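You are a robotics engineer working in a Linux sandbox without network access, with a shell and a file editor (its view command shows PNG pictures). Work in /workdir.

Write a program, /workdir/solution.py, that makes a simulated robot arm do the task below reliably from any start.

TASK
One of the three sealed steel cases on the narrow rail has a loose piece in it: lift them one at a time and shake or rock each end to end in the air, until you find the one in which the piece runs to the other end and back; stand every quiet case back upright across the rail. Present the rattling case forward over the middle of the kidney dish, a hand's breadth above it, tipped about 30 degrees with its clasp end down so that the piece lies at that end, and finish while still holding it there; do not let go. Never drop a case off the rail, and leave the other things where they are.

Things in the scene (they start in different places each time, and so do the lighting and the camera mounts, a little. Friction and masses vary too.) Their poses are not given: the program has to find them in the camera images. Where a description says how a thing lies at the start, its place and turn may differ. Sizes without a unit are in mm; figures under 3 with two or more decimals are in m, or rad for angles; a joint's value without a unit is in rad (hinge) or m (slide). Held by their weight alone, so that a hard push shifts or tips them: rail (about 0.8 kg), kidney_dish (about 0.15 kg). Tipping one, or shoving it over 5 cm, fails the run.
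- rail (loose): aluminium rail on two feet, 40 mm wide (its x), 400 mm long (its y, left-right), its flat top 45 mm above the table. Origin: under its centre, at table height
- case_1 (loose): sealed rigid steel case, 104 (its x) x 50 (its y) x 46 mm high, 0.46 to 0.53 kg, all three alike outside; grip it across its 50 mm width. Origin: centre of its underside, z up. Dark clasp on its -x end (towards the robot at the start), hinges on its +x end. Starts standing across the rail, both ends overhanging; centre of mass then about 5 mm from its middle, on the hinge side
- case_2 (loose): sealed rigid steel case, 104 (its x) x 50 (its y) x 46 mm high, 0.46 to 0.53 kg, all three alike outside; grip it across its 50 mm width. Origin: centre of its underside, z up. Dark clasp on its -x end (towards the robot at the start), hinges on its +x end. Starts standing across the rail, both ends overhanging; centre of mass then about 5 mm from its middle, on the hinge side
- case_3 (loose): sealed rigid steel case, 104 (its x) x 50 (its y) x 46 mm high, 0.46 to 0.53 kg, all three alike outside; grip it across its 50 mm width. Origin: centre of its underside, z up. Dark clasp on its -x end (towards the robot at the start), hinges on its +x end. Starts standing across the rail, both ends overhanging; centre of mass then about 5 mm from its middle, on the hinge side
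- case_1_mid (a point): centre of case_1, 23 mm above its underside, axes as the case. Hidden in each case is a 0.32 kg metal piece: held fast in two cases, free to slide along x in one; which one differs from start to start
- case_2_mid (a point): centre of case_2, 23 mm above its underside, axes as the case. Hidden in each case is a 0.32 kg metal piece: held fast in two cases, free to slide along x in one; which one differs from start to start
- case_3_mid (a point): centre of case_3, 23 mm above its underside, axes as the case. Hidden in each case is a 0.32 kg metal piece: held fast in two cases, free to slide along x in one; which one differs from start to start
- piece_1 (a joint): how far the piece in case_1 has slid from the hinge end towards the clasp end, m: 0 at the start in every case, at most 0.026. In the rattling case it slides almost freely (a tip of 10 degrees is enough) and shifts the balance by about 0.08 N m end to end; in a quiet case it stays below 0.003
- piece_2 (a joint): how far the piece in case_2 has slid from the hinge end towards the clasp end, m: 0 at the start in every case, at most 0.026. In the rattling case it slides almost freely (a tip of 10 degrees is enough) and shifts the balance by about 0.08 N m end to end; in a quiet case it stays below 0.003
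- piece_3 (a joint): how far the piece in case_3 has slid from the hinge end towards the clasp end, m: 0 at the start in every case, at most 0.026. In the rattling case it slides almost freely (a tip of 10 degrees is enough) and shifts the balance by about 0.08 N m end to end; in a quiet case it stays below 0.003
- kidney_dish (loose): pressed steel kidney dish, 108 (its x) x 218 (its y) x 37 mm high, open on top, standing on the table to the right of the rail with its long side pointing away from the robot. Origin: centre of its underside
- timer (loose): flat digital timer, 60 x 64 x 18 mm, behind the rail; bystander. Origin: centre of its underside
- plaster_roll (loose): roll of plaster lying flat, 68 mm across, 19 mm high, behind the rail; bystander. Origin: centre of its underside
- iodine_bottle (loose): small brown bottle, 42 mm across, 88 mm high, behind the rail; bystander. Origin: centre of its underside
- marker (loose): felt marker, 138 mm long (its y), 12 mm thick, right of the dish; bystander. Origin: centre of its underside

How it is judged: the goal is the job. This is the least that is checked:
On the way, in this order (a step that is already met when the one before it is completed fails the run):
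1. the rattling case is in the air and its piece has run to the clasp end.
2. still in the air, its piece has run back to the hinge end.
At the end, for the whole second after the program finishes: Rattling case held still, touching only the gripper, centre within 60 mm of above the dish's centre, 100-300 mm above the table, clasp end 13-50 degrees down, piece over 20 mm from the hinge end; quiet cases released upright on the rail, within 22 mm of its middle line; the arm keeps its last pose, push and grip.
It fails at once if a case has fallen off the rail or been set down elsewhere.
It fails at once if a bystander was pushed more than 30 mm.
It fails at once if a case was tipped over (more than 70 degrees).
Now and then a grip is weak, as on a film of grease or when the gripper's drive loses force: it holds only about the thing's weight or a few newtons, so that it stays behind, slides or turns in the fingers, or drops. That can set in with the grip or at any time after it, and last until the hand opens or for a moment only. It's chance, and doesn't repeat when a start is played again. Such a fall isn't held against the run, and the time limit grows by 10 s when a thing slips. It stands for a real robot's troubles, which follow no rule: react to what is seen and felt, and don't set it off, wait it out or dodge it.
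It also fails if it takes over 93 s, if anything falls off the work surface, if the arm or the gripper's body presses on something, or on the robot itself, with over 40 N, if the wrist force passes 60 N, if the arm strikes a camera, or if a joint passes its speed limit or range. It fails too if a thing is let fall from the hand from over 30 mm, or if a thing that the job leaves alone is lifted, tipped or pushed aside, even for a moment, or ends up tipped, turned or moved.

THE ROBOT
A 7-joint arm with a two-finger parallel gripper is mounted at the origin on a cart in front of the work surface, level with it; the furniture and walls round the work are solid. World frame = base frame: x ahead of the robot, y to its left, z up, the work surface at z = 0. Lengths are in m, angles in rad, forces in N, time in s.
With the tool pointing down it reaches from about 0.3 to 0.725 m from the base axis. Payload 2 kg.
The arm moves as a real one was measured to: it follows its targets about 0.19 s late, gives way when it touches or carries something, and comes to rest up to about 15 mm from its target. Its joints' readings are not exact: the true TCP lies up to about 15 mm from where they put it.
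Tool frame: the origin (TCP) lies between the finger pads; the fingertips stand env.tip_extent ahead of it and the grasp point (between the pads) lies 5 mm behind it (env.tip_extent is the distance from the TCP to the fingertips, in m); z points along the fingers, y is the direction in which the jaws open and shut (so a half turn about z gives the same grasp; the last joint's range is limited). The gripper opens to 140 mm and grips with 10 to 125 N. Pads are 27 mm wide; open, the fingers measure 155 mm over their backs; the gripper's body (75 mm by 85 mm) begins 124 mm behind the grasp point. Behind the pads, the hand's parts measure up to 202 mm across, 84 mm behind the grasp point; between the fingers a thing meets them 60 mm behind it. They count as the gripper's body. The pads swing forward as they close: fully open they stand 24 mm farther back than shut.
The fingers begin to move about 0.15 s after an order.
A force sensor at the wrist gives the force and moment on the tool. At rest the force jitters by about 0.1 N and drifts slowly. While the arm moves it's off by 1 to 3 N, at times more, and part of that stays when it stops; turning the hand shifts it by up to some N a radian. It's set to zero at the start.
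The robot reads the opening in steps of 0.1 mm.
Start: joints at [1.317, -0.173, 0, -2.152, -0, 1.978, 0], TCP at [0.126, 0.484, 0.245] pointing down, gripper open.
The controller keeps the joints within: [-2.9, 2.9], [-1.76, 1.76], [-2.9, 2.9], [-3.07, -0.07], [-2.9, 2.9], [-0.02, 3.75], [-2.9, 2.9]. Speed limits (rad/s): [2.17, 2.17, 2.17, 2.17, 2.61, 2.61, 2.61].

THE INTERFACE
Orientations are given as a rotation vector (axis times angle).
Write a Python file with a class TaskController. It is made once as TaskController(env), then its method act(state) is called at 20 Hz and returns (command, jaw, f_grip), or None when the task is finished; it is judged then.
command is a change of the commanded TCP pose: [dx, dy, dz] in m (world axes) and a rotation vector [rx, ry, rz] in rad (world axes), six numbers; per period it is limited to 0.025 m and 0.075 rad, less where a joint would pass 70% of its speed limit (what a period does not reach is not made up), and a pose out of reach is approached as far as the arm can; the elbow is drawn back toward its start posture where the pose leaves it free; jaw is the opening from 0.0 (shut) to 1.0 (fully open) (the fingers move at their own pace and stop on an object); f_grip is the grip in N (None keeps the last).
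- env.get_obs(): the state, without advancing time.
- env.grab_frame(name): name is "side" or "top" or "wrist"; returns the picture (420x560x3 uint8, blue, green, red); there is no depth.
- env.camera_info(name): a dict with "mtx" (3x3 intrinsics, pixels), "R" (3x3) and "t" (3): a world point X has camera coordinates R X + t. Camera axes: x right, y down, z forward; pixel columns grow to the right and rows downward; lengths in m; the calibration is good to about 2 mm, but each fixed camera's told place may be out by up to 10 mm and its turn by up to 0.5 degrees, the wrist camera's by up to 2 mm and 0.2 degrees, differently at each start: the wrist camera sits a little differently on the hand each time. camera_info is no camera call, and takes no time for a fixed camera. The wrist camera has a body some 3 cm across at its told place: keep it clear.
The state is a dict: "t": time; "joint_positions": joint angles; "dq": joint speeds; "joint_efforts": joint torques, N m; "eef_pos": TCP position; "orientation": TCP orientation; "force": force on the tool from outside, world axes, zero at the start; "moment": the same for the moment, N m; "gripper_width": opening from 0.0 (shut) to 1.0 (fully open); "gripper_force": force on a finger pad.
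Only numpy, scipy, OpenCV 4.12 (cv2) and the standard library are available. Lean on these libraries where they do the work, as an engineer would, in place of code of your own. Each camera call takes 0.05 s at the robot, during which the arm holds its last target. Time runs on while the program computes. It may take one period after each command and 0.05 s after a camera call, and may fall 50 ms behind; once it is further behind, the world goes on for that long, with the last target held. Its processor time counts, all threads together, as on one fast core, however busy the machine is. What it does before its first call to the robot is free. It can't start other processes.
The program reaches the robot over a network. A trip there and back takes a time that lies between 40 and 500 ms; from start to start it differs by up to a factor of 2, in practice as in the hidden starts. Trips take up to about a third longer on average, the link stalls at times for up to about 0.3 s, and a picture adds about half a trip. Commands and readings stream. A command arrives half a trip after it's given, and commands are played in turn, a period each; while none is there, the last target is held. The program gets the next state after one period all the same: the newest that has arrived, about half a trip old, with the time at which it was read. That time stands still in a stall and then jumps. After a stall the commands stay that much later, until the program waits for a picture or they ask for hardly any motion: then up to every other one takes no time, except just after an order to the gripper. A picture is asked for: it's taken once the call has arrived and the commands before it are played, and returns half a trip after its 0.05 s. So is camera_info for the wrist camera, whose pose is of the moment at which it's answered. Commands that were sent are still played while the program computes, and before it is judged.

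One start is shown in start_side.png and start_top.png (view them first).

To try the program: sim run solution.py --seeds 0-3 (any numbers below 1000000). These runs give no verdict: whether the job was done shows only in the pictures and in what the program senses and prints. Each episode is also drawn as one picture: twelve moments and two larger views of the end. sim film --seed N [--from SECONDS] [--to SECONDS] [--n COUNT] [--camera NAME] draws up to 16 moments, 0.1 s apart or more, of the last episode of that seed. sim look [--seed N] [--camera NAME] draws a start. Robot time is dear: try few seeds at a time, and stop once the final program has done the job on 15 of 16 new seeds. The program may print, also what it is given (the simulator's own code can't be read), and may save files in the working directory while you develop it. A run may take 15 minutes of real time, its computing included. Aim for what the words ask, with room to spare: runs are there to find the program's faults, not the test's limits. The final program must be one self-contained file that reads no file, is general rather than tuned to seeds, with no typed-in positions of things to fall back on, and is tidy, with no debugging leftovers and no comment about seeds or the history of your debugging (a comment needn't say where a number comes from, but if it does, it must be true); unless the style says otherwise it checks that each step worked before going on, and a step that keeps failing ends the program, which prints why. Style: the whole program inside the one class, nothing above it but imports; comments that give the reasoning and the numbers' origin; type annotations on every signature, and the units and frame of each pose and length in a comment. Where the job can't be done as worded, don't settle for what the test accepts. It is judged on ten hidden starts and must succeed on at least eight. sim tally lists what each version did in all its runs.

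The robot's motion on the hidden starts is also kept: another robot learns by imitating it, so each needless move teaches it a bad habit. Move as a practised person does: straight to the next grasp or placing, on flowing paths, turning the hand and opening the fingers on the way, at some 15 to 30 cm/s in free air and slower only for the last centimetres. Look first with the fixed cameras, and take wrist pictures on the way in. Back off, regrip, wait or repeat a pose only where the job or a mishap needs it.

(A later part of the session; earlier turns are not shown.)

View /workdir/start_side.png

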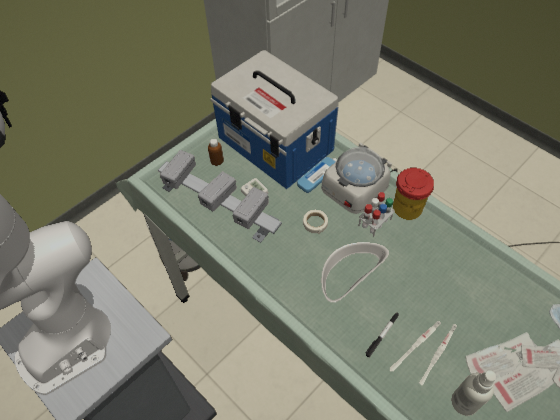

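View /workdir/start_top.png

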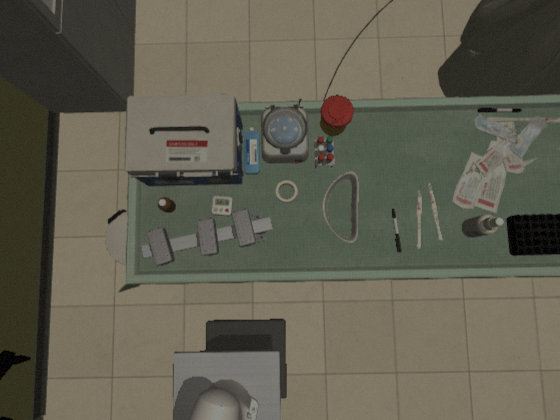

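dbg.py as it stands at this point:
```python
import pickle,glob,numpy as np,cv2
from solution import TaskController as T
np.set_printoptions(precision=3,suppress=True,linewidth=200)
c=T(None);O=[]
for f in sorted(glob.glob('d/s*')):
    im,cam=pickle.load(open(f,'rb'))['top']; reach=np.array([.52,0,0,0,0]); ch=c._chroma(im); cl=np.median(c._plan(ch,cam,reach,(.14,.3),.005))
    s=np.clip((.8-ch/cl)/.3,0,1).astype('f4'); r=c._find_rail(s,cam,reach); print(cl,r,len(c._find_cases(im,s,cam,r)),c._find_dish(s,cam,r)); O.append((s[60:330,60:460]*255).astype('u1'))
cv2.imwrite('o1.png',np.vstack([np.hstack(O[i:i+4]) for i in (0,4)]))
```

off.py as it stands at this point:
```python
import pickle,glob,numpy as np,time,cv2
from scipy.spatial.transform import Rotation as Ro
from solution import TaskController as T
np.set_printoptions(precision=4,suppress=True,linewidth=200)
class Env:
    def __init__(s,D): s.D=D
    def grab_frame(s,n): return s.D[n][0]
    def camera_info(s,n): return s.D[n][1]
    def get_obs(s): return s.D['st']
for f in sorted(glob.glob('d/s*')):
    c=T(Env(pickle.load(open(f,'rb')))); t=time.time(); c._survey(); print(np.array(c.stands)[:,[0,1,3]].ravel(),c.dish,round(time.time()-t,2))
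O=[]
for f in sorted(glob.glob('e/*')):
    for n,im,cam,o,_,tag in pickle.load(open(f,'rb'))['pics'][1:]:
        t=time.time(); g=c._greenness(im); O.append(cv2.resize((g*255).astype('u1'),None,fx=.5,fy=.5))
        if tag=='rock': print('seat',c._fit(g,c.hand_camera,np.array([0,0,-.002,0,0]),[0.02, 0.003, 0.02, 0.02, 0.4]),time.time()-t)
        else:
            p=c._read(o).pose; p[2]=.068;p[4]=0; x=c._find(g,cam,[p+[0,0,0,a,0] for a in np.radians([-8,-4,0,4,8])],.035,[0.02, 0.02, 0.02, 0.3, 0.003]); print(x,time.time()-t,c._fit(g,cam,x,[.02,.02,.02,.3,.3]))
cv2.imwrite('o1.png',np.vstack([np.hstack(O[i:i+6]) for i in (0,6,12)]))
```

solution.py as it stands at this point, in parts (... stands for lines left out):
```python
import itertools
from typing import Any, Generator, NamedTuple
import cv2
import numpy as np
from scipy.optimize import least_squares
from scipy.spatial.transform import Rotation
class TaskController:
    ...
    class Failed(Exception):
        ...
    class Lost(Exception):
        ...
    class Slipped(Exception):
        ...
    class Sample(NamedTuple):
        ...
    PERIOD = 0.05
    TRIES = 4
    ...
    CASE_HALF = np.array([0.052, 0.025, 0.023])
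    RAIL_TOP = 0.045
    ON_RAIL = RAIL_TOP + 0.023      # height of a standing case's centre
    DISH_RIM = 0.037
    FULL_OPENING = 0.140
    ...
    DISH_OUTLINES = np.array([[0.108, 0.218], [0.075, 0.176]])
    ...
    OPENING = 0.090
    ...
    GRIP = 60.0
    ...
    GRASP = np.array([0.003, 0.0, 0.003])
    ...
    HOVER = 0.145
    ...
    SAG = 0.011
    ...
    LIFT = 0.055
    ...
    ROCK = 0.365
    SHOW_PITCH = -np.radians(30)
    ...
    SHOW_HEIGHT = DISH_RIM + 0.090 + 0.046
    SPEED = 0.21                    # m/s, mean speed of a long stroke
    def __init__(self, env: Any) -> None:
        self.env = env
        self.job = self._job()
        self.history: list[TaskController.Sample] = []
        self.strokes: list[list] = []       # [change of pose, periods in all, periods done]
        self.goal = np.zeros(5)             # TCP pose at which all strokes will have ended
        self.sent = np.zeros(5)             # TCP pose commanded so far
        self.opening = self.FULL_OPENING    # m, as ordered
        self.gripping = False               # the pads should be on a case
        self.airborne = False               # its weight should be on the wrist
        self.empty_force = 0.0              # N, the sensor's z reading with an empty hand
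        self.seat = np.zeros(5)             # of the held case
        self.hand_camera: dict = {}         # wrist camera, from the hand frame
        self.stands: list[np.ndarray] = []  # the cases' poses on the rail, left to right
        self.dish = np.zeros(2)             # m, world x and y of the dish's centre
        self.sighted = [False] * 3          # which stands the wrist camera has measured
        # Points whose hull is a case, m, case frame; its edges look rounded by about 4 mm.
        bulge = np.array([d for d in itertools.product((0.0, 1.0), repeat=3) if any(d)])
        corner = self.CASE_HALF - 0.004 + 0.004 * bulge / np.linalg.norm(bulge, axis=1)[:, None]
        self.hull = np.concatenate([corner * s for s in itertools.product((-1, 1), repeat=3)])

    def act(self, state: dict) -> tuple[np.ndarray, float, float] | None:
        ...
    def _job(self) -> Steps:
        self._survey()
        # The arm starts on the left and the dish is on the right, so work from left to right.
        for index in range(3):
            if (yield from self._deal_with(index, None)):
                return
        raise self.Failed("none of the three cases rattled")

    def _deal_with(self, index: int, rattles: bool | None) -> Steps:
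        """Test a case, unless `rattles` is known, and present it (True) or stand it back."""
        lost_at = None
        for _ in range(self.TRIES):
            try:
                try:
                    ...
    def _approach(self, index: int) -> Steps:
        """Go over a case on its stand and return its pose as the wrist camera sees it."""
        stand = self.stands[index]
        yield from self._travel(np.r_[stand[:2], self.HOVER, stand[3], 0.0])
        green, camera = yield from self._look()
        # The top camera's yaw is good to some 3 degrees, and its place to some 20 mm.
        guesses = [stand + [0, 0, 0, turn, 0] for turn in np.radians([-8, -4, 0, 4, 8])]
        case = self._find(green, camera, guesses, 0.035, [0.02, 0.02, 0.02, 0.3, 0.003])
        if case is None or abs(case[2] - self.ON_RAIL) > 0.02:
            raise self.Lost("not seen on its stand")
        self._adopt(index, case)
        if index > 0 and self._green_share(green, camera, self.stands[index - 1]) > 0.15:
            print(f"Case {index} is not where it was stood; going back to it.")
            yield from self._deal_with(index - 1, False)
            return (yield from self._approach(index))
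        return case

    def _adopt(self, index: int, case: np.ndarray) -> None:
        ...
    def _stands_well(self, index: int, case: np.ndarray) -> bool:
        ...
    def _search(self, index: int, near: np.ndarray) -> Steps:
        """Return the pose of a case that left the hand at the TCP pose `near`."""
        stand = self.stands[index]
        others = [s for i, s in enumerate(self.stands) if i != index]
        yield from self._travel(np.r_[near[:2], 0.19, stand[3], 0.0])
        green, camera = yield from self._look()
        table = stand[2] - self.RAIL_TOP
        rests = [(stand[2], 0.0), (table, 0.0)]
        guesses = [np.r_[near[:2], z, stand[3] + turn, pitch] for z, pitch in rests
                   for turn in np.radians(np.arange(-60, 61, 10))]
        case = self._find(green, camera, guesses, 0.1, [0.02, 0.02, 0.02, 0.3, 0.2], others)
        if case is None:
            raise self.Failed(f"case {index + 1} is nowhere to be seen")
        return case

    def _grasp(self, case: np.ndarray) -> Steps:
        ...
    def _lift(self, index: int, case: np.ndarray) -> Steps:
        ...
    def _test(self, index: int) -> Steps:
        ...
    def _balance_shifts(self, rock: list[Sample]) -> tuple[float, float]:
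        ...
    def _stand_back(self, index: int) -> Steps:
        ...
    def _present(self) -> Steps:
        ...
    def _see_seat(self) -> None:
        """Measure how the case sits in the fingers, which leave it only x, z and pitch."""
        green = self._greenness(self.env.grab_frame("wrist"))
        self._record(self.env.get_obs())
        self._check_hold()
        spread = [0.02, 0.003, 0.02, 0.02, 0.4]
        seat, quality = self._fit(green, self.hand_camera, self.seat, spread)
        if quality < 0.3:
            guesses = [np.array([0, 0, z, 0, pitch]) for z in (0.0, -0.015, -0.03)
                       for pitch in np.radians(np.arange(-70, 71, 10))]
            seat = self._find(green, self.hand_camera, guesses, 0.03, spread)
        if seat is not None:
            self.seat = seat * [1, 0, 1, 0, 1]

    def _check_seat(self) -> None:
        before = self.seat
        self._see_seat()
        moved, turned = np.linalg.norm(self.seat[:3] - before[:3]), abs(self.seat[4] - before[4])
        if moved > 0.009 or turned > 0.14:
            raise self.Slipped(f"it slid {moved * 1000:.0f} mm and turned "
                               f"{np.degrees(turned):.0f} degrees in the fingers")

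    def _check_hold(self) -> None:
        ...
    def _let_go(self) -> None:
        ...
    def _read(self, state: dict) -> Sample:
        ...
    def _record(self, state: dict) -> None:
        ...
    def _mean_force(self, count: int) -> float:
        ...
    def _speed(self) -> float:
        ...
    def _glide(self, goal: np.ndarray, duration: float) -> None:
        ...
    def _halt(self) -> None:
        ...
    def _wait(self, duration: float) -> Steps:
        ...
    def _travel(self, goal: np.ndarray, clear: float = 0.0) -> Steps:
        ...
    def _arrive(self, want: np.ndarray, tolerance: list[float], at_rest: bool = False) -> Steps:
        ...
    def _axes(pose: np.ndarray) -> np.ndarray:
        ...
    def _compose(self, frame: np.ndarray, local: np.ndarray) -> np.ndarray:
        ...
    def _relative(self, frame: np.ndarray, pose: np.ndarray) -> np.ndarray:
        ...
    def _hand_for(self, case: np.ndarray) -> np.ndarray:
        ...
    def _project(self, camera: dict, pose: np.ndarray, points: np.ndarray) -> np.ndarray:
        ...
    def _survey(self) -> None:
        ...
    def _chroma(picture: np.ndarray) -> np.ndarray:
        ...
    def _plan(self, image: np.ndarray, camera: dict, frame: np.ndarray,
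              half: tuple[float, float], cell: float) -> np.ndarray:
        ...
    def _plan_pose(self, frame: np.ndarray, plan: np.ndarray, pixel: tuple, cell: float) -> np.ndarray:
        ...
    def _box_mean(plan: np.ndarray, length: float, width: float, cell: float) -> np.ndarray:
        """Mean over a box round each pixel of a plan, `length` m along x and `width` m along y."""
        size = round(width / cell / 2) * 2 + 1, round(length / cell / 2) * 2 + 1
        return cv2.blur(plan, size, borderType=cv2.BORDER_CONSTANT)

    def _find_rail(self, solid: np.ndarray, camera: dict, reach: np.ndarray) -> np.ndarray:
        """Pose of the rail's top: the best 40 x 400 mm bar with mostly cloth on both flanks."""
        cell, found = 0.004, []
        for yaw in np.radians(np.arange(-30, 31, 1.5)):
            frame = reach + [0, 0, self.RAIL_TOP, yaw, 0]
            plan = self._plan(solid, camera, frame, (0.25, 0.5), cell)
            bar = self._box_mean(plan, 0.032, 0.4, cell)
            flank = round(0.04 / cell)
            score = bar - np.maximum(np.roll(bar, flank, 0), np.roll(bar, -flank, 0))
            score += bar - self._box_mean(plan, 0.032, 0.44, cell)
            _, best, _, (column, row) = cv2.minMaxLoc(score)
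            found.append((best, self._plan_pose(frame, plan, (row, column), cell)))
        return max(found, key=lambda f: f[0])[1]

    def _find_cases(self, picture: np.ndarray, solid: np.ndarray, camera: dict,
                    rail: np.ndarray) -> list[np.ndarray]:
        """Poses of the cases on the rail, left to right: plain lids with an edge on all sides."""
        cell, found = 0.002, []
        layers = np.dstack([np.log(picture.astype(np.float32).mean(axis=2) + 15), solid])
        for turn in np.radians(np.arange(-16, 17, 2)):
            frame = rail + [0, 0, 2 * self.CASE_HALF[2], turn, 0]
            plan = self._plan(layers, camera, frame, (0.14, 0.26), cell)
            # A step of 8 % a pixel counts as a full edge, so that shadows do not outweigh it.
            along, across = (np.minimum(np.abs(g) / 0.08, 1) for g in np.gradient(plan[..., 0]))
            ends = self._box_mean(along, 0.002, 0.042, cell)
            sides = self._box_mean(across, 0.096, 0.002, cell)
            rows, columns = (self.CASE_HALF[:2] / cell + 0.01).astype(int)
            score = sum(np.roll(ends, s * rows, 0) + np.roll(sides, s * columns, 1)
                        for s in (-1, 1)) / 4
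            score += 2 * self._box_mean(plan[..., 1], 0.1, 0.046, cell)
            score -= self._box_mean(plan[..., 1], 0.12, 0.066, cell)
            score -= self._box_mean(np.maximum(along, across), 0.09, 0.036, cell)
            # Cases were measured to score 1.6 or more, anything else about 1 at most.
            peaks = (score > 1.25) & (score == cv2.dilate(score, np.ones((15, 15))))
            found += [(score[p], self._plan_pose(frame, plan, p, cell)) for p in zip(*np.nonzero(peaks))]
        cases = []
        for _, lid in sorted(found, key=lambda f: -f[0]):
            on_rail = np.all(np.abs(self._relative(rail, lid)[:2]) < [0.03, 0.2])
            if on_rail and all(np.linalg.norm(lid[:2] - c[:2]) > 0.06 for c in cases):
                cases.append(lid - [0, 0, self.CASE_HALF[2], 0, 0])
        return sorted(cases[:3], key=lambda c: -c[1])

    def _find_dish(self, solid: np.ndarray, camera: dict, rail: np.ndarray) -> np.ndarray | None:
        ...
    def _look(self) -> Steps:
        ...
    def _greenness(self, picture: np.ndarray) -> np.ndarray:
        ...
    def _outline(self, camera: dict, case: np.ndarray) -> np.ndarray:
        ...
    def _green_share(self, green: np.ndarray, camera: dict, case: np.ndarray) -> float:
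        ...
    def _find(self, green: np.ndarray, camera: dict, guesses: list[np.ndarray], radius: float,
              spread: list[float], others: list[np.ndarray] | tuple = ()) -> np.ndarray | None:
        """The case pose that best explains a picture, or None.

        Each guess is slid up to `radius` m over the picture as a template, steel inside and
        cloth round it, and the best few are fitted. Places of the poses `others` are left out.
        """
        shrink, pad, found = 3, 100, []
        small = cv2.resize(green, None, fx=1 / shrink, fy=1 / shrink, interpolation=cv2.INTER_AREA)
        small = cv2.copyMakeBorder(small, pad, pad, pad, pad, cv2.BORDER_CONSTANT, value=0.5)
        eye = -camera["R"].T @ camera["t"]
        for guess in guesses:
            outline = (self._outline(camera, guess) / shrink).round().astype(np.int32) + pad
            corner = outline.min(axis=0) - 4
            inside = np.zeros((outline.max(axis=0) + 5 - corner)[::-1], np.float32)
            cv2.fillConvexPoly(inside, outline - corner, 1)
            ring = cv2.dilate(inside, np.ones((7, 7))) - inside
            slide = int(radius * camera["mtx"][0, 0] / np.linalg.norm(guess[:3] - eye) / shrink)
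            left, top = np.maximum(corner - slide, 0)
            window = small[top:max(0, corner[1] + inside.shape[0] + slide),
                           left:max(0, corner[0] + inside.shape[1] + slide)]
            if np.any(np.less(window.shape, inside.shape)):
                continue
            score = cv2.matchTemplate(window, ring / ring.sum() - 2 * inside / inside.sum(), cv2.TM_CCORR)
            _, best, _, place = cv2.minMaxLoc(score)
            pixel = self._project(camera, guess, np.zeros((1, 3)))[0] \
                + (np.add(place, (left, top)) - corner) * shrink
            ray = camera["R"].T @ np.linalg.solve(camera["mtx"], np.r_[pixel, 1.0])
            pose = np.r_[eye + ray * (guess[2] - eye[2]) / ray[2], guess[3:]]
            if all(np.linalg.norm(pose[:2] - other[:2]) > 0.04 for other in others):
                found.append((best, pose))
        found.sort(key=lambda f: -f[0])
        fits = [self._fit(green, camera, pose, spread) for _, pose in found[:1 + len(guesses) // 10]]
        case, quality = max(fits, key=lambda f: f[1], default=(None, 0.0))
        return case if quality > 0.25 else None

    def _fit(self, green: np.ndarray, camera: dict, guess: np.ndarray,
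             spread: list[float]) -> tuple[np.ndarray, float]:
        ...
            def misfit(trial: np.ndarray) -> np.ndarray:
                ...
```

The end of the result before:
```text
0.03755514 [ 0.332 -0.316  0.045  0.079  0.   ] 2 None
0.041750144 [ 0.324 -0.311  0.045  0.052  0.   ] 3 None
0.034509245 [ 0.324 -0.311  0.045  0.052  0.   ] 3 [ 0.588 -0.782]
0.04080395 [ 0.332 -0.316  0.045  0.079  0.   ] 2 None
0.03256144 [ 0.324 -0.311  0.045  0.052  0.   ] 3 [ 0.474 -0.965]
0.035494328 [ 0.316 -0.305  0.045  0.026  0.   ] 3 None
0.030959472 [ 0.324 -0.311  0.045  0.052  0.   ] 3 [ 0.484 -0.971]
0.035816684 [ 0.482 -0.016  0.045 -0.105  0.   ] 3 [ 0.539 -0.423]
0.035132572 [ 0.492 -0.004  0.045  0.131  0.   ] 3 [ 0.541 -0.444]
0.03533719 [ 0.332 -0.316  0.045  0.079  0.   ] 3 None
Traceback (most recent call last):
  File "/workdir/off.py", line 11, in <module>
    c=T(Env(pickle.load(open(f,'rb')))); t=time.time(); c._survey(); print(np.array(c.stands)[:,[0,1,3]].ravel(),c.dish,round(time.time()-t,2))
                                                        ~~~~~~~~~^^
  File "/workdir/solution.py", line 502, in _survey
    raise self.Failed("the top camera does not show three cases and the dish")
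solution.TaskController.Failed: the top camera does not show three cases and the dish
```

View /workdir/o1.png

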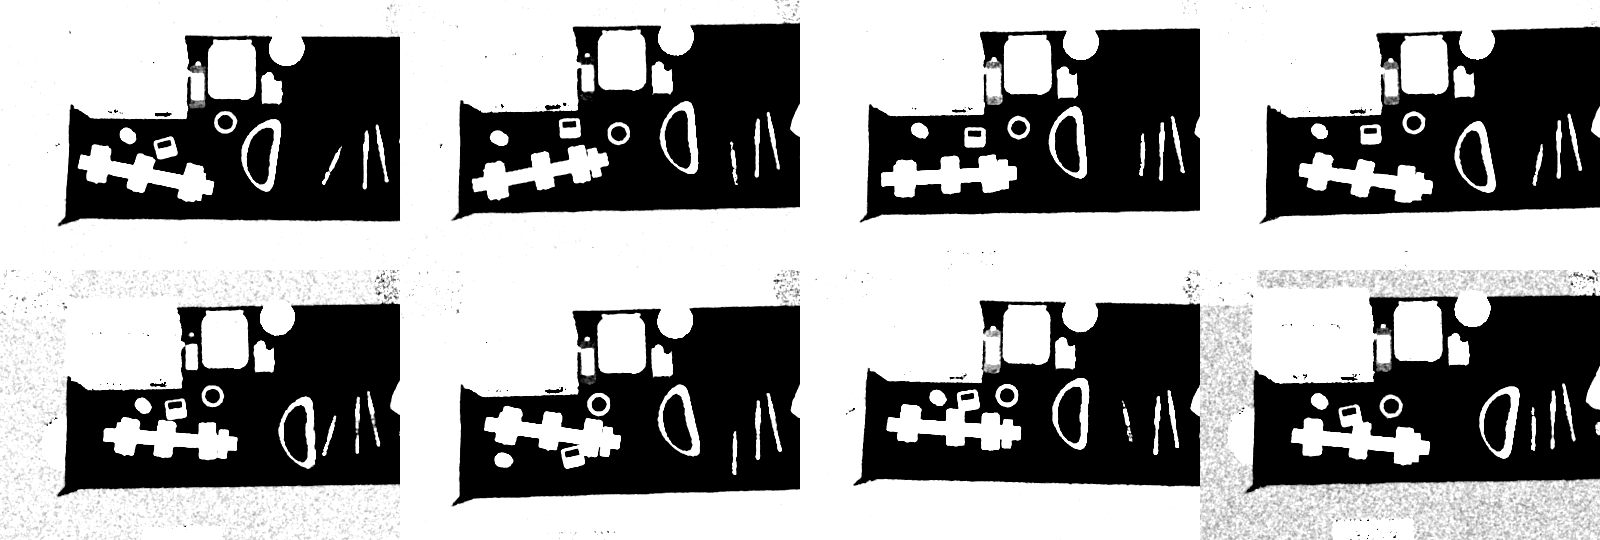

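```bash
cd /workdir; python3 - <<'E'
s=open('solution.py').read()
s=s.replace("""        size = round(width / cell / 2) * 2 + 1, round(length / cell / 2) * 2 + 1
        return cv2.blur(plan, size, borderType=cv2.BORDER_CONSTANT)
""","""        return cv2.blur(plan, (round(width / cell / 2) * 2 + 1, round(length / cell / 2) * 2 + 1))
""")
s=s.replace("(0.25, 0.5), cell)","(0.26, 0.56), cell)")
s=s.replace("""            _, best, _, (column, row) = cv2.minMaxLoc(score)
            found.append((best, self._plan_pose(frame, plan, (row, column), cell)))
""","""            score = score[15:-15, 55:-55]       # where bar and flanks lie wholly on the plan
            _, best, _, (column, row) = cv2.minMaxLoc(score)
            found.append((best, self._plan_pose(frame, score, (row, column), cell)))
""")
open('solution.py','w').write(s)
open('/tmp/s.py','w').write(s.replace("        return max(found, key=lambda f: f[0])[1]\n\n    def _find_cases","        b=max(found, key=lambda f: f[0]); print(b[0],max([f[0] for f in found if np.linalg.norm(f[1][:2]-b[1][:2])>.1]+[0])); return b[1]\n\n    def _find_cases").replace("        cases = []\n","        cases = []; print(sorted([round(float(f[0]),2) for f in found])[::-4])\n"))
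E
sed 's/from solution/import sys; sys.path.insert(0,"\/tmp")\nfrom s/' dbg.py | python3 -; python3 off.py
```

View /workdir/o1.png

```text
0.6533677577972412 0.3170466125011444
[1.83, 1.78, 1.76, 1.72, 1.69, 1.63, 1.59, 1.57, 1.55, 1.51, 1.47, 1.44, 1.42, 1.41, 1.37, 1.35, 1.31, 1.31, 1.3, 1.29, 1.28, 1.27, 1.25]
0.03755514 [ 0.493  0.063  0.045 -0.209  0.   ] 3 [ 0.557 -0.273]
0.6627251505851746 0.3028029203414917
[1.73, 1.73, 1.71, 1.67, 1.63, 1.58, 1.53, 1.52, 1.48, 1.45, 1.43, 1.41, 1.39, 1.37, 1.35, 1.34, 1.33, 1.3, 1.3, 1.29, 1.28, 1.26, 1.26, 1.25]
0.041750144 [0.467 0.067 0.045 0.183 0.   ] 3 [ 0.561 -0.341]
0.6330628395080566 0.2864779829978943
[1.77, 1.72, 1.69, 1.65, 1.62, 1.58, 1.55, 1.51, 1.48, 1.46, 1.43, 1.41, 1.4, 1.39, 1.36, 1.35, 1.34, 1.33, 1.32, 1.3, 1.29, 1.28, 1.27, 1.27, 1.26, 1.26]
0.034509245 [0.47  0.041 0.045 0.052 0.   ] 3 [ 0.562 -0.312]
0.651326596736908 0.2601887583732605
[1.88, 1.84, 1.8, 1.75, 1.71, 1.66, 1.61, 1.59, 1.54, 1.49, 1.45, 1.43, 1.41, 1.37, 1.36, 1.34, 1.33, 1.31, 1.29, 1.28]
0.04080395 [ 0.471 -0.     0.045 -0.157  0.   ] 3 [ 0.519 -0.323]
0.6204480528831482 0.3142659068107605
[1.91, 1.86, 1.81, 1.76, 1.73, 1.69, 1.65, 1.6, 1.57, 1.53, 1.45, 1.38, 1.35, 1.26]
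0.03256144 [ 0.498 -0.018  0.045 -0.079  0.   ] 3 [ 0.512 -0.402]
0.6052665710449219 0.2918764054775238
[1.92, 1.85, 1.83, 1.78, 1.74, 1.69, 1.63, 1.6, 1.58, 1.53, 1.49, 1.47, 1.43, 1.37, 1.27]
0.035494328 [ 0.532  0.022  0.045 -0.183  0.   ] 3 [ 0.554 -0.343]
0.6165627241134644 0.2573426365852356
[1.98, 1.92, 1.83, 1.81, 1.74, 1.68, 1.67, 1.62, 1.55, 1.54, 1.49, 1.45, 1.4, 1.37, 1.29]
0.030959472 [ 0.513  0.02   0.045 -0.026  0.   ] 3 [ 0.564 -0.329]
0.6560684442520142 0.3129236698150635
[1.82, 1.78, 1.73, 1.69, 1.66, 1.61, 1.56, 1.52, 1.5, 1.46, 1.42, 1.39, 1.34]
0.035816684 [ 0.482 -0.016  0.045 -0.105  0.   ] 3 [ 0.539 -0.423]
0.6615119576454163 0.2874462604522705
[2.01, 1.95, 1.9, 1.87, 1.81, 1.77, 1.71, 1.68, 1.64, 1.6, 1.55, 1.49, 1.43]
0.035132572 [ 0.492 -0.004  0.045  0.131  0.   ] 3 [ 0.541 -0.444]
0.572649359703064 0.2633661925792694
[1.94, 1.89, 1.86, 1.81, 1.76, 1.71, 1.66, 1.62, 1.58, 1.53, 1.49, 1.42, 1.37, 1.28]
0.03533719 [0.529 0.021 0.045 0.131 0.   ] 3 [ 0.543 -0.338]
[ 0.5194  0.1967 -0.1396  0.4958  0.0746 -0.2793  0.4682 -0.0699 -0.3142] [ 0.5572 -0.2731] 0.12
[ 0.4448  0.1875  0.1484  0.4654  0.0529  0.1833  0.4826 -0.0515  0.1484] [ 0.5609 -0.341 ] 0.09
[ 0.4642  0.1639 -0.0524  0.4682  0.0333  0.0524  0.4691 -0.0809  0.192 ] [ 0.5618 -0.3124] 0.1
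[ 0.4895  0.1293 -0.2618  0.4666  0.005  -0.2618  0.4468 -0.1183 -0.1222] [ 0.5194 -0.3227] 0.11
[ 0.5065  0.1007 -0.2182  0.4964 -0.0078 -0.1833  0.4875 -0.1347  0.0262] [ 0.512  -0.4024] 0.1
[ 0.555   0.1423 -0.2531  0.5369  0.0253 -0.1833  0.5095 -0.0896 -0.2182] [ 0.5543 -0.3429] 0.11
[ 0.5203  0.148  -0.0611  0.5109  0.0121  0.0436  0.5014 -0.0924  0.0436] [ 0.5641 -0.3285] 0.1
[ 0.4887  0.1157 -0.0349  0.4838 -0.0184 -0.1396  0.4667 -0.1432 -0.1047] [ 0.5392 -0.4225] 0.11
[ 0.4808  0.1179  0.0611  0.4884 -0.0059  0.0611  0.5049 -0.135   0.096 ] [ 0.5412 -0.4444] 0.1
[ 0.5124  0.1547  0.2007  0.5213  0.0195 -0.0087  0.5366 -0.095   0.1658] [ 0.5435 -0.3379] 0.1
[ 0.4934  0.1196  0.0677 -0.2802 -0.    ] 0.048926591873168945 (array([ 0.4935,  0.1195,  0.0676, -0.2806,  0.0002]), np.float64(0.6012269938650306))
[ 0.4685 -0.0068  0.0667 -0.2558 -0.0001] 0.028482675552368164 (array([ 0.4683, -0.0068,  0.0669, -0.2564, -0.014 ]), np.float64(0.6848484848484848))
[ 0.4458 -0.1308  0.0685 -0.1403 -0.0001] 0.027935504913330078 (array([ 0.4456, -0.1308,  0.0688, -0.141 , -0.0219]), np.float64(0.5833333333333334))
[ 0.5239  0.1892  0.0693 -0.1468 -0.0001] 0.028850317001342773 (array([ 0.5248,  0.1891,  0.0745, -0.1477,  0.2754]), np.float64(0.622093023255814))
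[ 0.4965  0.0658  0.0683 -0.3222 -0.    ] 0.0307157039642334 (array([ 0.4964,  0.0658,  0.0685, -0.3229, -0.0098]), np.float64(0.5476190476190477))
[ 0.4659 -0.083   0.0723 -0.1807 -0.    ] 0.033164024353027344 (array([ 0.4651, -0.0828,  0.0729, -0.1756, -0.0428]), np.float64(0.3352941176470588))
[ 0.4593  0.1706  0.0679  0.1461 -0.0001] 0.02878737449645996 (array([ 0.4588,  0.1705,  0.0683,  0.1488, -0.0487]), np.float64(0.593939393939394))
[ 0.4829  0.0362  0.0685  0.1802 -0.0001] 0.027599334716796875 (array([ 0.4827,  0.0362,  0.0685,  0.1809, -0.0176]), np.float64(0.696969696969697))
[ 0.4982 -0.0702  0.069   0.16   -0.    ] 0.029865503311157227 (array([ 0.4982, -0.0702,  0.069 ,  0.16  , -0.0087]), np.float64(0.48148148148148145))
[ 0.524   0.1891  0.0692 -0.1501 -0.    ] 0.03302717208862305 (array([ 0.525 ,  0.189 ,  0.0735, -0.1492,  0.2561]), np.float64(0.6058823529411764))
seat (array([-0.0008,  0.0019, -0.0004,  0.0012, -0.04  ]), np.float64(0.4206008583690987)) 0.017210960388183594
[ 0.4962  0.0671  0.0679 -0.3165 -0.0001] 0.032126426696777344 (array([ 0.4959,  0.0671,  0.0685, -0.3182, -0.018 ]), np.float64(0.5491329479768786))
seat (array([-0.0034,  0.0019, -0.0015,  0.0025, -0.0145]), np.float64(0.4051724137931034)) 0.024924039840698242
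[ 0.4658 -0.0822  0.0731 -0.1634 -0.    ] 0.039177894592285156 (array([ 0.4655, -0.0822,  0.0734, -0.1605, -0.0167]), np.float64(0.3236994219653179))
seat (array([-0.0039,  0.0019, -0.0017,  0.0024, -0.0135]), np.float64(0.3706896551724138)) 0.028874635696411133
[ 0.4597  0.1708  0.0673  0.1478 -0.    ] 0.03496670722961426 (array([ 0.4596,  0.1708,  0.0674,  0.1476, -0.0104]), np.float64(0.5950920245398773))
seat (array([-0.0031,  0.0002, -0.0013,  0.0029, -0.0087]), np.float64(0.39655172413793105)) 0.024811506271362305
[ 0.4822  0.0373  0.0682  0.1837 -0.0001] 0.029541015625 (array([ 0.482 ,  0.0372,  0.0685,  0.1829, -0.0161]), np.float64(0.6842105263157895))
seat (array([-0.0036,  0.0001, -0.0021,  0.0028, -0.0084]), np.float64(0.42857142857142855)) 0.027641773223876953
[ 0.4979 -0.0691  0.0687  0.1636 -0.    ] 0.033944129943847656 (array([ 0.4979, -0.0691,  0.0686,  0.1638, -0.0005]), np.float64(0.44047619047619047))
seat (array([-0.0042,  0.0001, -0.0015,  0.0021, -0.0129]), np.float64(0.34763948497854075)) 0.03172492980957031
```

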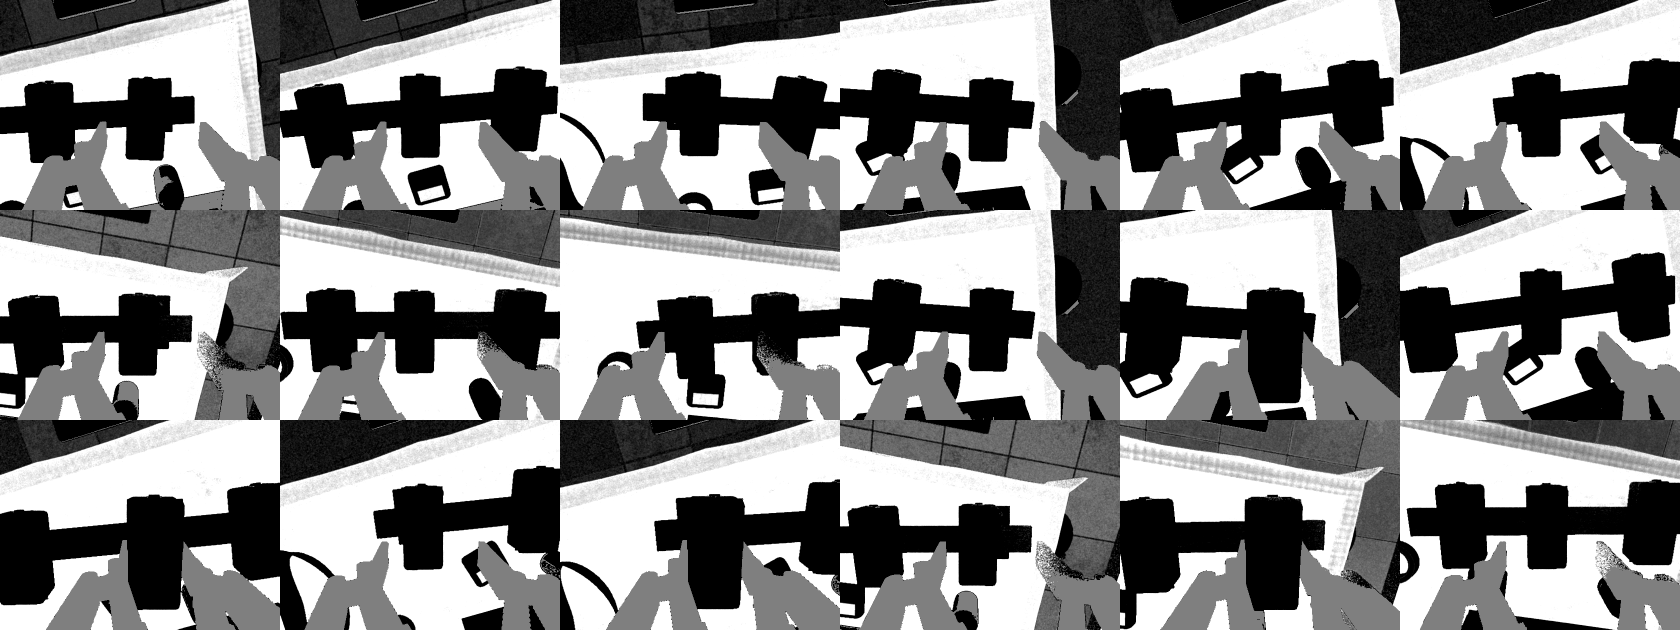

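```bash
cd /workdir; python3 - <<'E'
s=open('solution.py').read()
s=s.replace("found[:1 + len(guesses) // 10]]","found[:4 + len(guesses) // 10]]")
a=s.index("        # Points whose hull"); b=s.index("    def act(")
s=s[:a]+'''        # Points whose hull is a case, m, case frame: a square base, a lid rounded by some 5 mm.
        bulge = np.array([d for d in itertools.product((0.0, 1.0), repeat=3) if any(d)])
        lid = self.CASE_HALF - 0.005 + 0.005 * bulge / np.linalg.norm(bulge, axis=1)[:, None]
        quarter = np.vstack([lid, self.CASE_HALF * [1, 1, -1], self.CASE_HALF * [1, 1, 0.3]])
        self.hull = np.vstack([quarter * [x, y, 1] for x in (-1, 1) for y in (-1, 1)])

'''+s[b:]
a=s.index("        spread = [0.02, 0.003"); b=s.index("    def _check_seat")
s=s[:a]+'''        _, unmoved = self._fit(green, self.hand_camera, self.seat, [0.001, 0.003, 0.001, 0.02, 0.01])
        spread = [0.02, 0.003, 0.02, 0.02, 0.4]
        seat, quality = self._fit(green, self.hand_camera, self.seat, spread)
        if max(quality, unmoved) < 0.3:
            guesses = [np.array([0, 0, z, 0, pitch]) for z in (0.0, -0.015, -0.03)
                       for pitch in np.radians(np.arange(-70, 71, 10))]
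            seat, quality = self._find(green, self.hand_camera, guesses, 0.03, spread)
        # An outline says little about pitch, so a new seat has to fit clearly better.
        if quality > max(0.2, unmoved + 0.06):
            self.seat = seat * [1, 0, 1, 0, 1]

'''+s[b:]
s=s.replace('''tuple = ()) -> np.ndarray | None:
        """The case pose that best explains a picture, or None.''','''tuple = ()) -> tuple[np.ndarray, float]:
        """The case pose that best explains a picture, and the quality of its fit.''')
s=s.replace('''        case, quality = max(fits, key=lambda f: f[1], default=(None, 0.0))
        return case if quality > 0.25 else None
''','''        return max(fits, key=lambda f: f[1], default=(guesses[0], 0.0))
''')
s=s.replace("        case = self._find(","        case, quality = self._find(").replace("if case is None or abs","if quality < 0.25 or abs").replace("        if case is None:\n","        if quality < 0.25:\n")
open('solution.py','w').write(s)
o=open('off.py').read().replace("x=c._find(","x,q=c._find(").replace("print(x,time","print(x,q,time"); open('off.py','w').write(o)
E
python3 off.py | tail -21
cat > wrap.txt <<'E'

import pickle as _pk
_Base=TaskController
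class _Env:
    def __init__(s,e,c): s.e=e; s.c=c; s.id=0
    def __getattr__(s,k): return getattr(s.e,k)
    def grab_frame(s,n):
        im=s.e.grab_frame(n); s.c.pics.append((n,im,s.c.hand_camera if n=='wrist' else s.e.camera_info(n),s.e.get_obs(),None,s.c.tag))
        if n=='top': s.id=int(abs(s.e.camera_info(n)['t'][0])*1e6)
        return im
class TaskController(_Base):
    def __init__(s,env):
        s.log=[]; s.pics=[]; s.tag=''; np.set_printoptions(precision=4,suppress=True,linewidth=200); super().__init__(_Env(env,s))
    def inject(s,st,r): return r
    def act(s,st):
        r=super().act(st)
        g=s.job; n=[]
        while g is not None and getattr(g,'gi_frame',None) is not None: n.append(g.gi_code.co_name); g=g.gi_yieldfrom
        n=[a for a in n if a not in('_job','_deal_with','_wait')]; s.tag=n[0] if n else ''
        s.log.append((st,s.sent.copy(),s.tag))
        if r is None or len(s.log)%100==0: _pk.dump(dict(log=s.log,pics=s.pics),open(f'/workdir/r/{s.env.id}.pkl','wb')) if r is None else None
        if r is None: print('id',s.env.id,'end',s.history[-1].pose,'dish',s.dish,'seat',s.seat); return None
        return s.inject(st,r)
    def _find(s,*a):
        r=super()._find(*a); print(f'  {s.history[-1].t:.1f} find',r[0],round(r[1],2)); return r
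    def _see_seat(s):
        Q=[]; f=s._fit
        def g(*a): r=f(*a); Q.append(r); return r
        s._fit=g
        try: super()._see_seat()
        finally: del s._fit
        print(f'  {s.history[-1].t:.1f} seat',s.seat,round(Q[0][1],2),Q[1][0],round(Q[1][1],2))
    def _let_go(s):
        h=s.history[-1]; print(f'  {h.t:.1f} letgo',s._compose(h.pose,s.seat),round(h.force_z-s.empty_force,1)); super()._let_go()
E
mkdir -p r; cat solution.py wrap.txt > dev.py; sim run dev.py --seeds 0-3
```

```text
[ 0.4937  0.1195  0.068  -0.2781 -0.    ] 0.5914634146341463 0.06689190864562988 (array([ 0.4936,  0.1195,  0.0682, -0.278 , -0.0068]), np.float64(0.5853658536585366))
[ 0.4688 -0.0069  0.067  -0.2554 -0.0001] 0.6787878787878788 0.08728647232055664 (array([ 0.4684, -0.0068,  0.0677, -0.2559, -0.0259]), np.float64(0.6867469879518072))
[ 0.4461 -0.1308  0.0689 -0.1405 -0.0002] 0.572289156626506 0.09220623970031738 (array([ 0.4456, -0.1308,  0.0697, -0.1416, -0.0268]), np.float64(0.5773809523809523))
[ 0.5244  0.1892  0.0693 -0.1448 -0.0002] 0.6219512195121951 0.09662652015686035 (array([ 0.5238,  0.1892,  0.0701, -0.1462, -0.0403]), np.float64(0.6204819277108434))
[ 0.4968  0.0657  0.0685 -0.3219 -0.0001] 0.5421686746987951 0.09313583374023438 (array([ 0.4965,  0.0658,  0.0692, -0.3234, -0.0232]), np.float64(0.5416666666666666))
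[ 0.4682 -0.08    0.0694 -0.2764 -0.0001] 0.5662650602409639 0.09557723999023438 (array([ 0.4679, -0.0799,  0.0698, -0.2788, -0.0171]), np.float64(0.5654761904761905))
[ 0.4598  0.1706  0.0678  0.1477 -0.0002] 0.588957055214724 0.08919167518615723 (array([ 0.4589,  0.1705,  0.0689,  0.1494, -0.0613]), np.float64(0.5818181818181818))
[ 0.4833  0.0363  0.0685  0.1803 -0.0002] 0.6707317073170732 0.08919739723205566 (array([ 0.4827,  0.0362,  0.0694,  0.1812, -0.0356]), np.float64(0.6746987951807228))
[ 0.4988 -0.0701  0.069   0.158  -0.0001] 0.4691358024691358 0.08919882774353027 (array([ 0.4985, -0.0701,  0.0693,  0.1578, -0.0231]), np.float64(0.4817073170731707))
[ 0.5244  0.189   0.0694 -0.1475 -0.0001] 0.6158536585365854 0.0877678394317627 (array([ 0.5239,  0.189 ,  0.0699, -0.1492, -0.0258]), np.float64(0.6144578313253012))
seat (array([-0.0002,  0.002 , -0.0002,  0.0035, -0.0287]), np.float64(0.41630901287553645)) 0.01781487464904785
[ 0.4964  0.067   0.0686 -0.3162 -0.0001] 0.5465116279069767 0.05385613441467285 (array([ 0.4959,  0.0671,  0.0694, -0.3182, -0.0235]), np.float64(0.5581395348837209))
seat (array([-0.0031,  0.002 , -0.0012,  0.0032, -0.0159]), np.float64(0.4069264069264069)) 0.021134614944458008
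[ 0.4684 -0.0787  0.0687 -0.2739 -0.0002] 0.5705882352941176 0.06807160377502441 (array([ 0.4678, -0.0785,  0.0697, -0.2751, -0.0284]), np.float64(0.5755813953488372))
seat (array([-0.0037,  0.0021, -0.0014,  0.0002, -0.0243]), np.float64(0.36123348017621143)) 0.030855655670166016
[ 0.4603  0.1708  0.0673  0.1475 -0.0001] 0.5987654320987654 0.09046435356140137 (array([ 0.4598,  0.1707,  0.0678,  0.1493, -0.0329]), np.float64(0.5975609756097561))
seat (array([-0.0027,  0.0004, -0.0012,  0.0042, -0.0078]), np.float64(0.39826839826839827)) 0.022303342819213867
[ 0.4825  0.0374  0.0685  0.1832 -0.0001] 0.6647058823529411 0.08573317527770996 (array([ 0.4821,  0.0373,  0.0691,  0.1821, -0.0272]), np.float64(0.6686046511627907))
seat (array([-0.0031,  0.0004, -0.0021,  0.0037, -0.0029]), np.float64(0.4391304347826087)) 0.031147480010986328
[ 0.4982 -0.069   0.0695  0.1645 -0.0001] 0.4523809523809524 0.05562090873718262 (array([ 0.4981, -0.0691,  0.0694,  0.1635, -0.0107]), np.float64(0.4556213017751479))
seat (array([-0.0038,  0.0003, -0.0014,  0.0015, -0.0157]), np.float64(0.36796536796536794)) 0.027449369430541992
seed 0: ran (33.91 s, 0.59 s of it while the program computed)
  peaks (forces smoothed over 0.04 s; joint_speed as a share of its limit): {'wrist_N': 15.73, 'joint_speed': 0.7}
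  printed:
      3.8 find [ 0.5242  0.19    0.0696 -0.1475 -0.0001] 0.62
      8.8 seat [-0.004  -0.     -0.0029 -0.     -0.0048] 0.51 [-0.0045  0.0022 -0.0025  0.0042 -0.0153] 0.51
    Case 1: balance shifted -0.012 N m forth, -0.019 back.
      10.6 letgo [ 0.5204  0.1893  0.0693 -0.1408  0.024 ] -0.6
      12.7 find [ 0.4956  0.0673  0.069  -0.3157 -0.0001] 0.57
      17.6 seat [-0.0025  0.     -0.0025 -0.     -0.0135] 0.48 [-0.0031  0.002  -0.0025 -0.0036 -0.0347] 0.49
    Case 2: balance shifted +0.067 N m forth, +0.071 back.
      20.9 find [-0.0186  0.002  -0.0335 -0.0008  1.2143] 0.26
      20.9 seat [-0.0186  0.     -0.0335 -0.      1.2143] 0.17 [-0.0025  0.0019 -0.0023 -0.0031  0.0163] 0.19
    Over the dish: it slid 35 mm and turned 70 degrees in the fingers.
      24.4 find [-0.0034  0.0023  0.0001 -0.004   0.0765] 0.32
      24.4 seat [-0.0034  0.      0.0001 -0.      0.0765] 0.12 [-0.0196  0.0022 -0.0356 -0.0017  1.21  ] 0.16
    Over the dish: it slid 37 mm and turned 65 degrees in the fingers.
    Case 2: it keeps slipping; standing it down to grip it afresh.
      25.0 seat [-0.0034  0.      0.0001 -0.      0.0765] 0.31 [-0.0051  0.0015  0.0006 -0.003  -0.0198] 0.31
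      28.4 letgo [ 0.5031 -0.0108  0.0848 -0.251  -0.1721] 10.8
      30.8 find [ 0.5305  0.0983  0.0714 -0.1979 -0.    ] -0.27
    Case 2: not seen on its stand; looking for it.
      30.8 letgo [ 0.509  -0.0139  0.1469 -0.265  -0.1435] 0.5
      32.4 find [ 0.6216  0.1153  0.0635  0.5926 -0.0072] 0.04
    Giving up: case 2 is nowhere to be seen
    id 142036 end [ 0.5174 -0.0115  0.1909 -0.2663 -0.2124] dish [ 0.5569 -0.2807] seat [-0.0034  0.      0.0001 -0.      0.0765]
seed 1: ran (74.55 s, 1.3 s of it while the program computed)
  peaks (forces smoothed over 0.04 s; joint_speed as a share of its limit): {'wrist_N': 10.23, 'joint_speed': 0.71}
  printed:
      3.1 find [ 0.4596  0.1716  0.0681  0.1516 -0.0001] 0.6
      8.0 seat [-0.001  -0.     -0.0021  0.     -0.0099] 0.54 [-0.0029  0.0003 -0.002   0.0022 -0.0231] 0.52
    Case 1: balance shifted -0.004 N m forth, -0.020 back.
      9.8 letgo [0.4555 0.1705 0.0683 0.1585 0.0232] -0.5
      11.8 find [ 0.4826  0.0384  0.0683  0.185  -0.0002] 0.67
      16.7 seat [-0.0011  0.     -0.0022  0.     -0.015 ] 0.55 [-0.0017  0.0003 -0.0027  0.0055 -0.0119] 0.54
    Case 2: balance shifted +0.041 N m forth, +0.052 back.
      20.1 find [-0.0261 -0.0001 -0.0343  0.0004  1.3964] 0.38
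      20.1 seat [-0.0261 -0.     -0.0343  0.      1.3964] 0.28 [-0.002   0.0004 -0.0023  0.0035 -0.0277] 0.29
    Over the dish: it slid 41 mm and turned 81 degrees in the fingers.
      23.6 find [-0.0021  0.0003 -0.0024  0.0028 -0.0281] 0.41
      23.6 seat [-0.0021  0.     -0.0024  0.     -0.0281] 0.3 [-0.0278  0.0003 -0.0355  0.0079  1.4275] 0.29
    Over the dish: it slid 40 mm and turned 82 degrees in the fingers.
    Case 2: it keeps slipping; standing it down to grip it afresh.
      24.2 seat [-0.0021  0.     -0.0024  0.     -0.0281] 0.41 [-0.0022  0.0003 -0.0023  0.0022 -0.0342] 0.4
      27.9 letgo [0.4802 0.0368 0.0692 0.1908 0.0085] 1.0
      29.9 find [ 0.4824  0.0359  0.0681  0.1932 -0.0002] 0.67
      35.1 find [-0.029  -0.     -0.0345 -0.0006  1.4328] 0.36
      35.1 seat [-0.029  -0.     -0.0345 -0.      1.4328] 0.26 [-0.0021  0.0001 -0.0027  0.0035  0.0271] 0.25
    Over the dish: it slid 42 mm and turned 82 degrees in the fingers.
      38.5 find [-0.0036 -0.0004 -0.003  -0.0053 -0.1798] 0.4
      38.5 seat [-0.0036 -0.     -0.003  -0.     -0.1798] 0.29 [-0.0309  0.0002 -0.0351  0.0102  1.4665] 0.29
    Over the dish: it slid 41 mm and turned 92 degrees in the fingers.
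    Case 2: it keeps slipping; standing it down to grip it afresh.
      39.0 seat [-0.0036 -0.     -0.003  -0.     -0.1798] 0.4 [-0.0039 -0.0004 -0.0025 -0.0055 -0.1644] 0.4
      42.9 letgo [0.4814 0.0355 0.071  0.1917 0.0001] -1.5
      45.0 find [ 0.4853  0.036   0.0689  0.1961 -0.0002] 0.67
      50.2 find [-0.0252  0.0001 -0.0353  0.0005  1.3699] 0.35
      50.2 seat [-0.0252  0.     -0.0353  0.      1.3699] 0.26 [-0.002   0.0002 -0.0026  0.0045  0.0059] 0.27
    Over the dish: it slid 41 mm and turned 79 degrees in the fingers.
      53.5 find [-0.0017  0.0004 -0.0028  0.0082  0.0268] 0.41
      53.5 seat [-0.0017  0.     -0.0028  0.      0.0268] 0.29 [-0.0277  0.0001 -0.0363  0.0064  1.4181] 0.28
    Over the dish: it slid 40 mm and turned 77 degrees in the fingers.
    Case 2: it keeps slipping; standing it down to grip it afresh.
      54.1 seat [-0.0017  0.     -0.0028  0.      0.0268] 0.41 [-0.0017  0.0003 -0.0028  0.008   0.0266] 0.41
      57.8 letgo [ 0.481   0.032   0.0697  0.1883 -0.0019] 2.3
      59.8 find [ 0.4822  0.031   0.0695  0.188  -0.0002] 0.67
      65.0 find [-0.0286  0.0001 -0.0363 -0.0004  1.4214] 0.37
      65.0 seat [-0.0286  0.     -0.0363 -0.      1.4214] 0.29 [-0.0024  0.0003 -0.0046  0.0054  0.0314] 0.28
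    Over the dish: it slid 40 mm and turned 81 degrees in the fingers.
      68.4 find [-0.0044 -0.0007 -0.0035 -0.0053 -0.1503] 0.38
      68.4 seat [-0.0044 -0.     -0.0035 -0.     -0.1503] 0.25 [-0.0295 -0.0001 -0.0373  0.0032  1.438 ] 0.25
    Over the dish: it slid 41 mm and turned 90 degrees in the fingers.
    Case 2: it keeps slipping; standing it down to grip it afresh.
      69.0 seat [-0.0044 -0.     -0.0035 -0.     -0.1503] 0.38 [-0.0043 -0.0007 -0.0037 -0.0049 -0.1586] 0.38
      72.8 letgo [ 0.4838  0.0291  0.0713  0.1888 -0.0185] 0.1
    Giving up: case 2 got away 4 times
    id 144284 end [0.49   0.0297 0.0732 0.1891 0.1286] dish [ 0.5781 -0.3555] seat [-0.0044 -0.     -0.0035 -0.     -0.1503]
seed 2: ran (22.46 s, 0.17 s of it while the program computed)
  peaks (forces smoothed over 0.04 s; joint_speed as a share of its limit): {'wrist_N': 9.98, 'joint_speed': 0.71}
  printed:
      3.9 find [ 0.4935  0.1201  0.0683 -0.2781 -0.    ] 0.59
      8.8 seat [-0.0033  0.     -0.0021  0.     -0.0047] 0.53 [-0.0056  0.0019 -0.0016 -0.005  -0.0438] 0.52
    Case 1: balance shifted -0.006 N m forth, -0.021 back.
      10.6 letgo [ 0.4897  0.1202  0.0693 -0.2715  0.023 ] -1.4
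      12.6 find [ 0.4681 -0.0047  0.0674 -0.2554 -0.    ] 0.67
      17.5 seat [-0.002   0.     -0.0026  0.     -0.0128] 0.55 [-0.0028  0.0021 -0.0028  0.0006 -0.0178] 0.54
    Case 2: balance shifted +0.057 N m forth, +0.045 back.
      20.9 find [-0.0027  0.0022 -0.0026  0.0008 -0.0112] 0.3
      20.9 seat [-0.002   0.     -0.0026  0.     -0.0128] 0.29 [-0.0024  0.0022 -0.0029 -0.0005 -0.0031] 0.29
    Presenting case 2 from the left.
    id 136400 end [ 0.5127 -0.3277  0.174  -0.0048 -0.5083] dish [ 0.52   -0.3331] seat [-0.002   0.     -0.0026  0.     -0.0128]
seed 3: ran (32.42 s, 0.22 s of it while the program computed)
  peaks (forces smoothed over 0.04 s; joint_speed as a share of its limit): {'wrist_N': 11.02, 'joint_speed': 0.53}
  printed:
      3.4 find [ 0.4704  0.1684  0.0686 -0.0533 -0.0002] 0.58
      8.3 seat [-0.0029 -0.     -0.0029 -0.     -0.0048] 0.5 [-0.0035  0.0017 -0.0019 -0.0005 -0.0265] 0.51
    Case 1: balance shifted +0.023 N m forth, +0.031 back.
      10.1 letgo [ 0.4671  0.1673  0.0685 -0.0476  0.0226] -1.3
      12.0 find [ 0.4771  0.0353  0.0694  0.0313 -0.0001] 0.66
      16.8 seat [-0.0018  0.     -0.0028  0.     -0.0128] 0.55 [-0.0021  0.0015 -0.0022  0.0014 -0.0199] 0.55
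    Case 2: balance shifted +0.008 N m forth, -0.024 back.
      18.6 letgo [0.4742 0.0343 0.0697 0.0313 0.0187] 1.3
      20.5 find [ 0.4763 -0.0796  0.0698  0.1356 -0.0001] 0.51
      25.3 seat [-0.0024  0.     -0.0036 -0.     -0.0126] 0.51 [-0.0014  0.0016 -0.0032 -0.002  -0.0148] 0.51
    Case 3: balance shifted -0.046 N m forth, -0.044 back.
      28.8 seat [-0.0024  0.     -0.0036 -0.     -0.0126] 0.52 [-0.0014  0.0016 -0.0032 -0.0023 -0.0146] 0.5
    Case 3: balance shifted -0.005 N m forth, -0.008 back.
      30.7 letgo [ 0.4736 -0.081   0.0696  0.1325  0.0216] -0.1
    Giving up: none of the three cases rattled
    id 151305 end [ 0.4767 -0.0807  0.0729  0.1324  0.0323] dish [ 0.5689 -0.3111] seat [-0.0024  0.     -0.0036 -0.     -0.0126]
seed 0 drawn, picture: /workdir/pics/film_19_0.png
seed 1 drawn, picture: /workdir/pics/film_19_1.png
seed 2 drawn, picture: /workdir/pics/film_19_2.png
seed 3 drawn, picture: /workdir/pics/film_19_3.png
4 run
```

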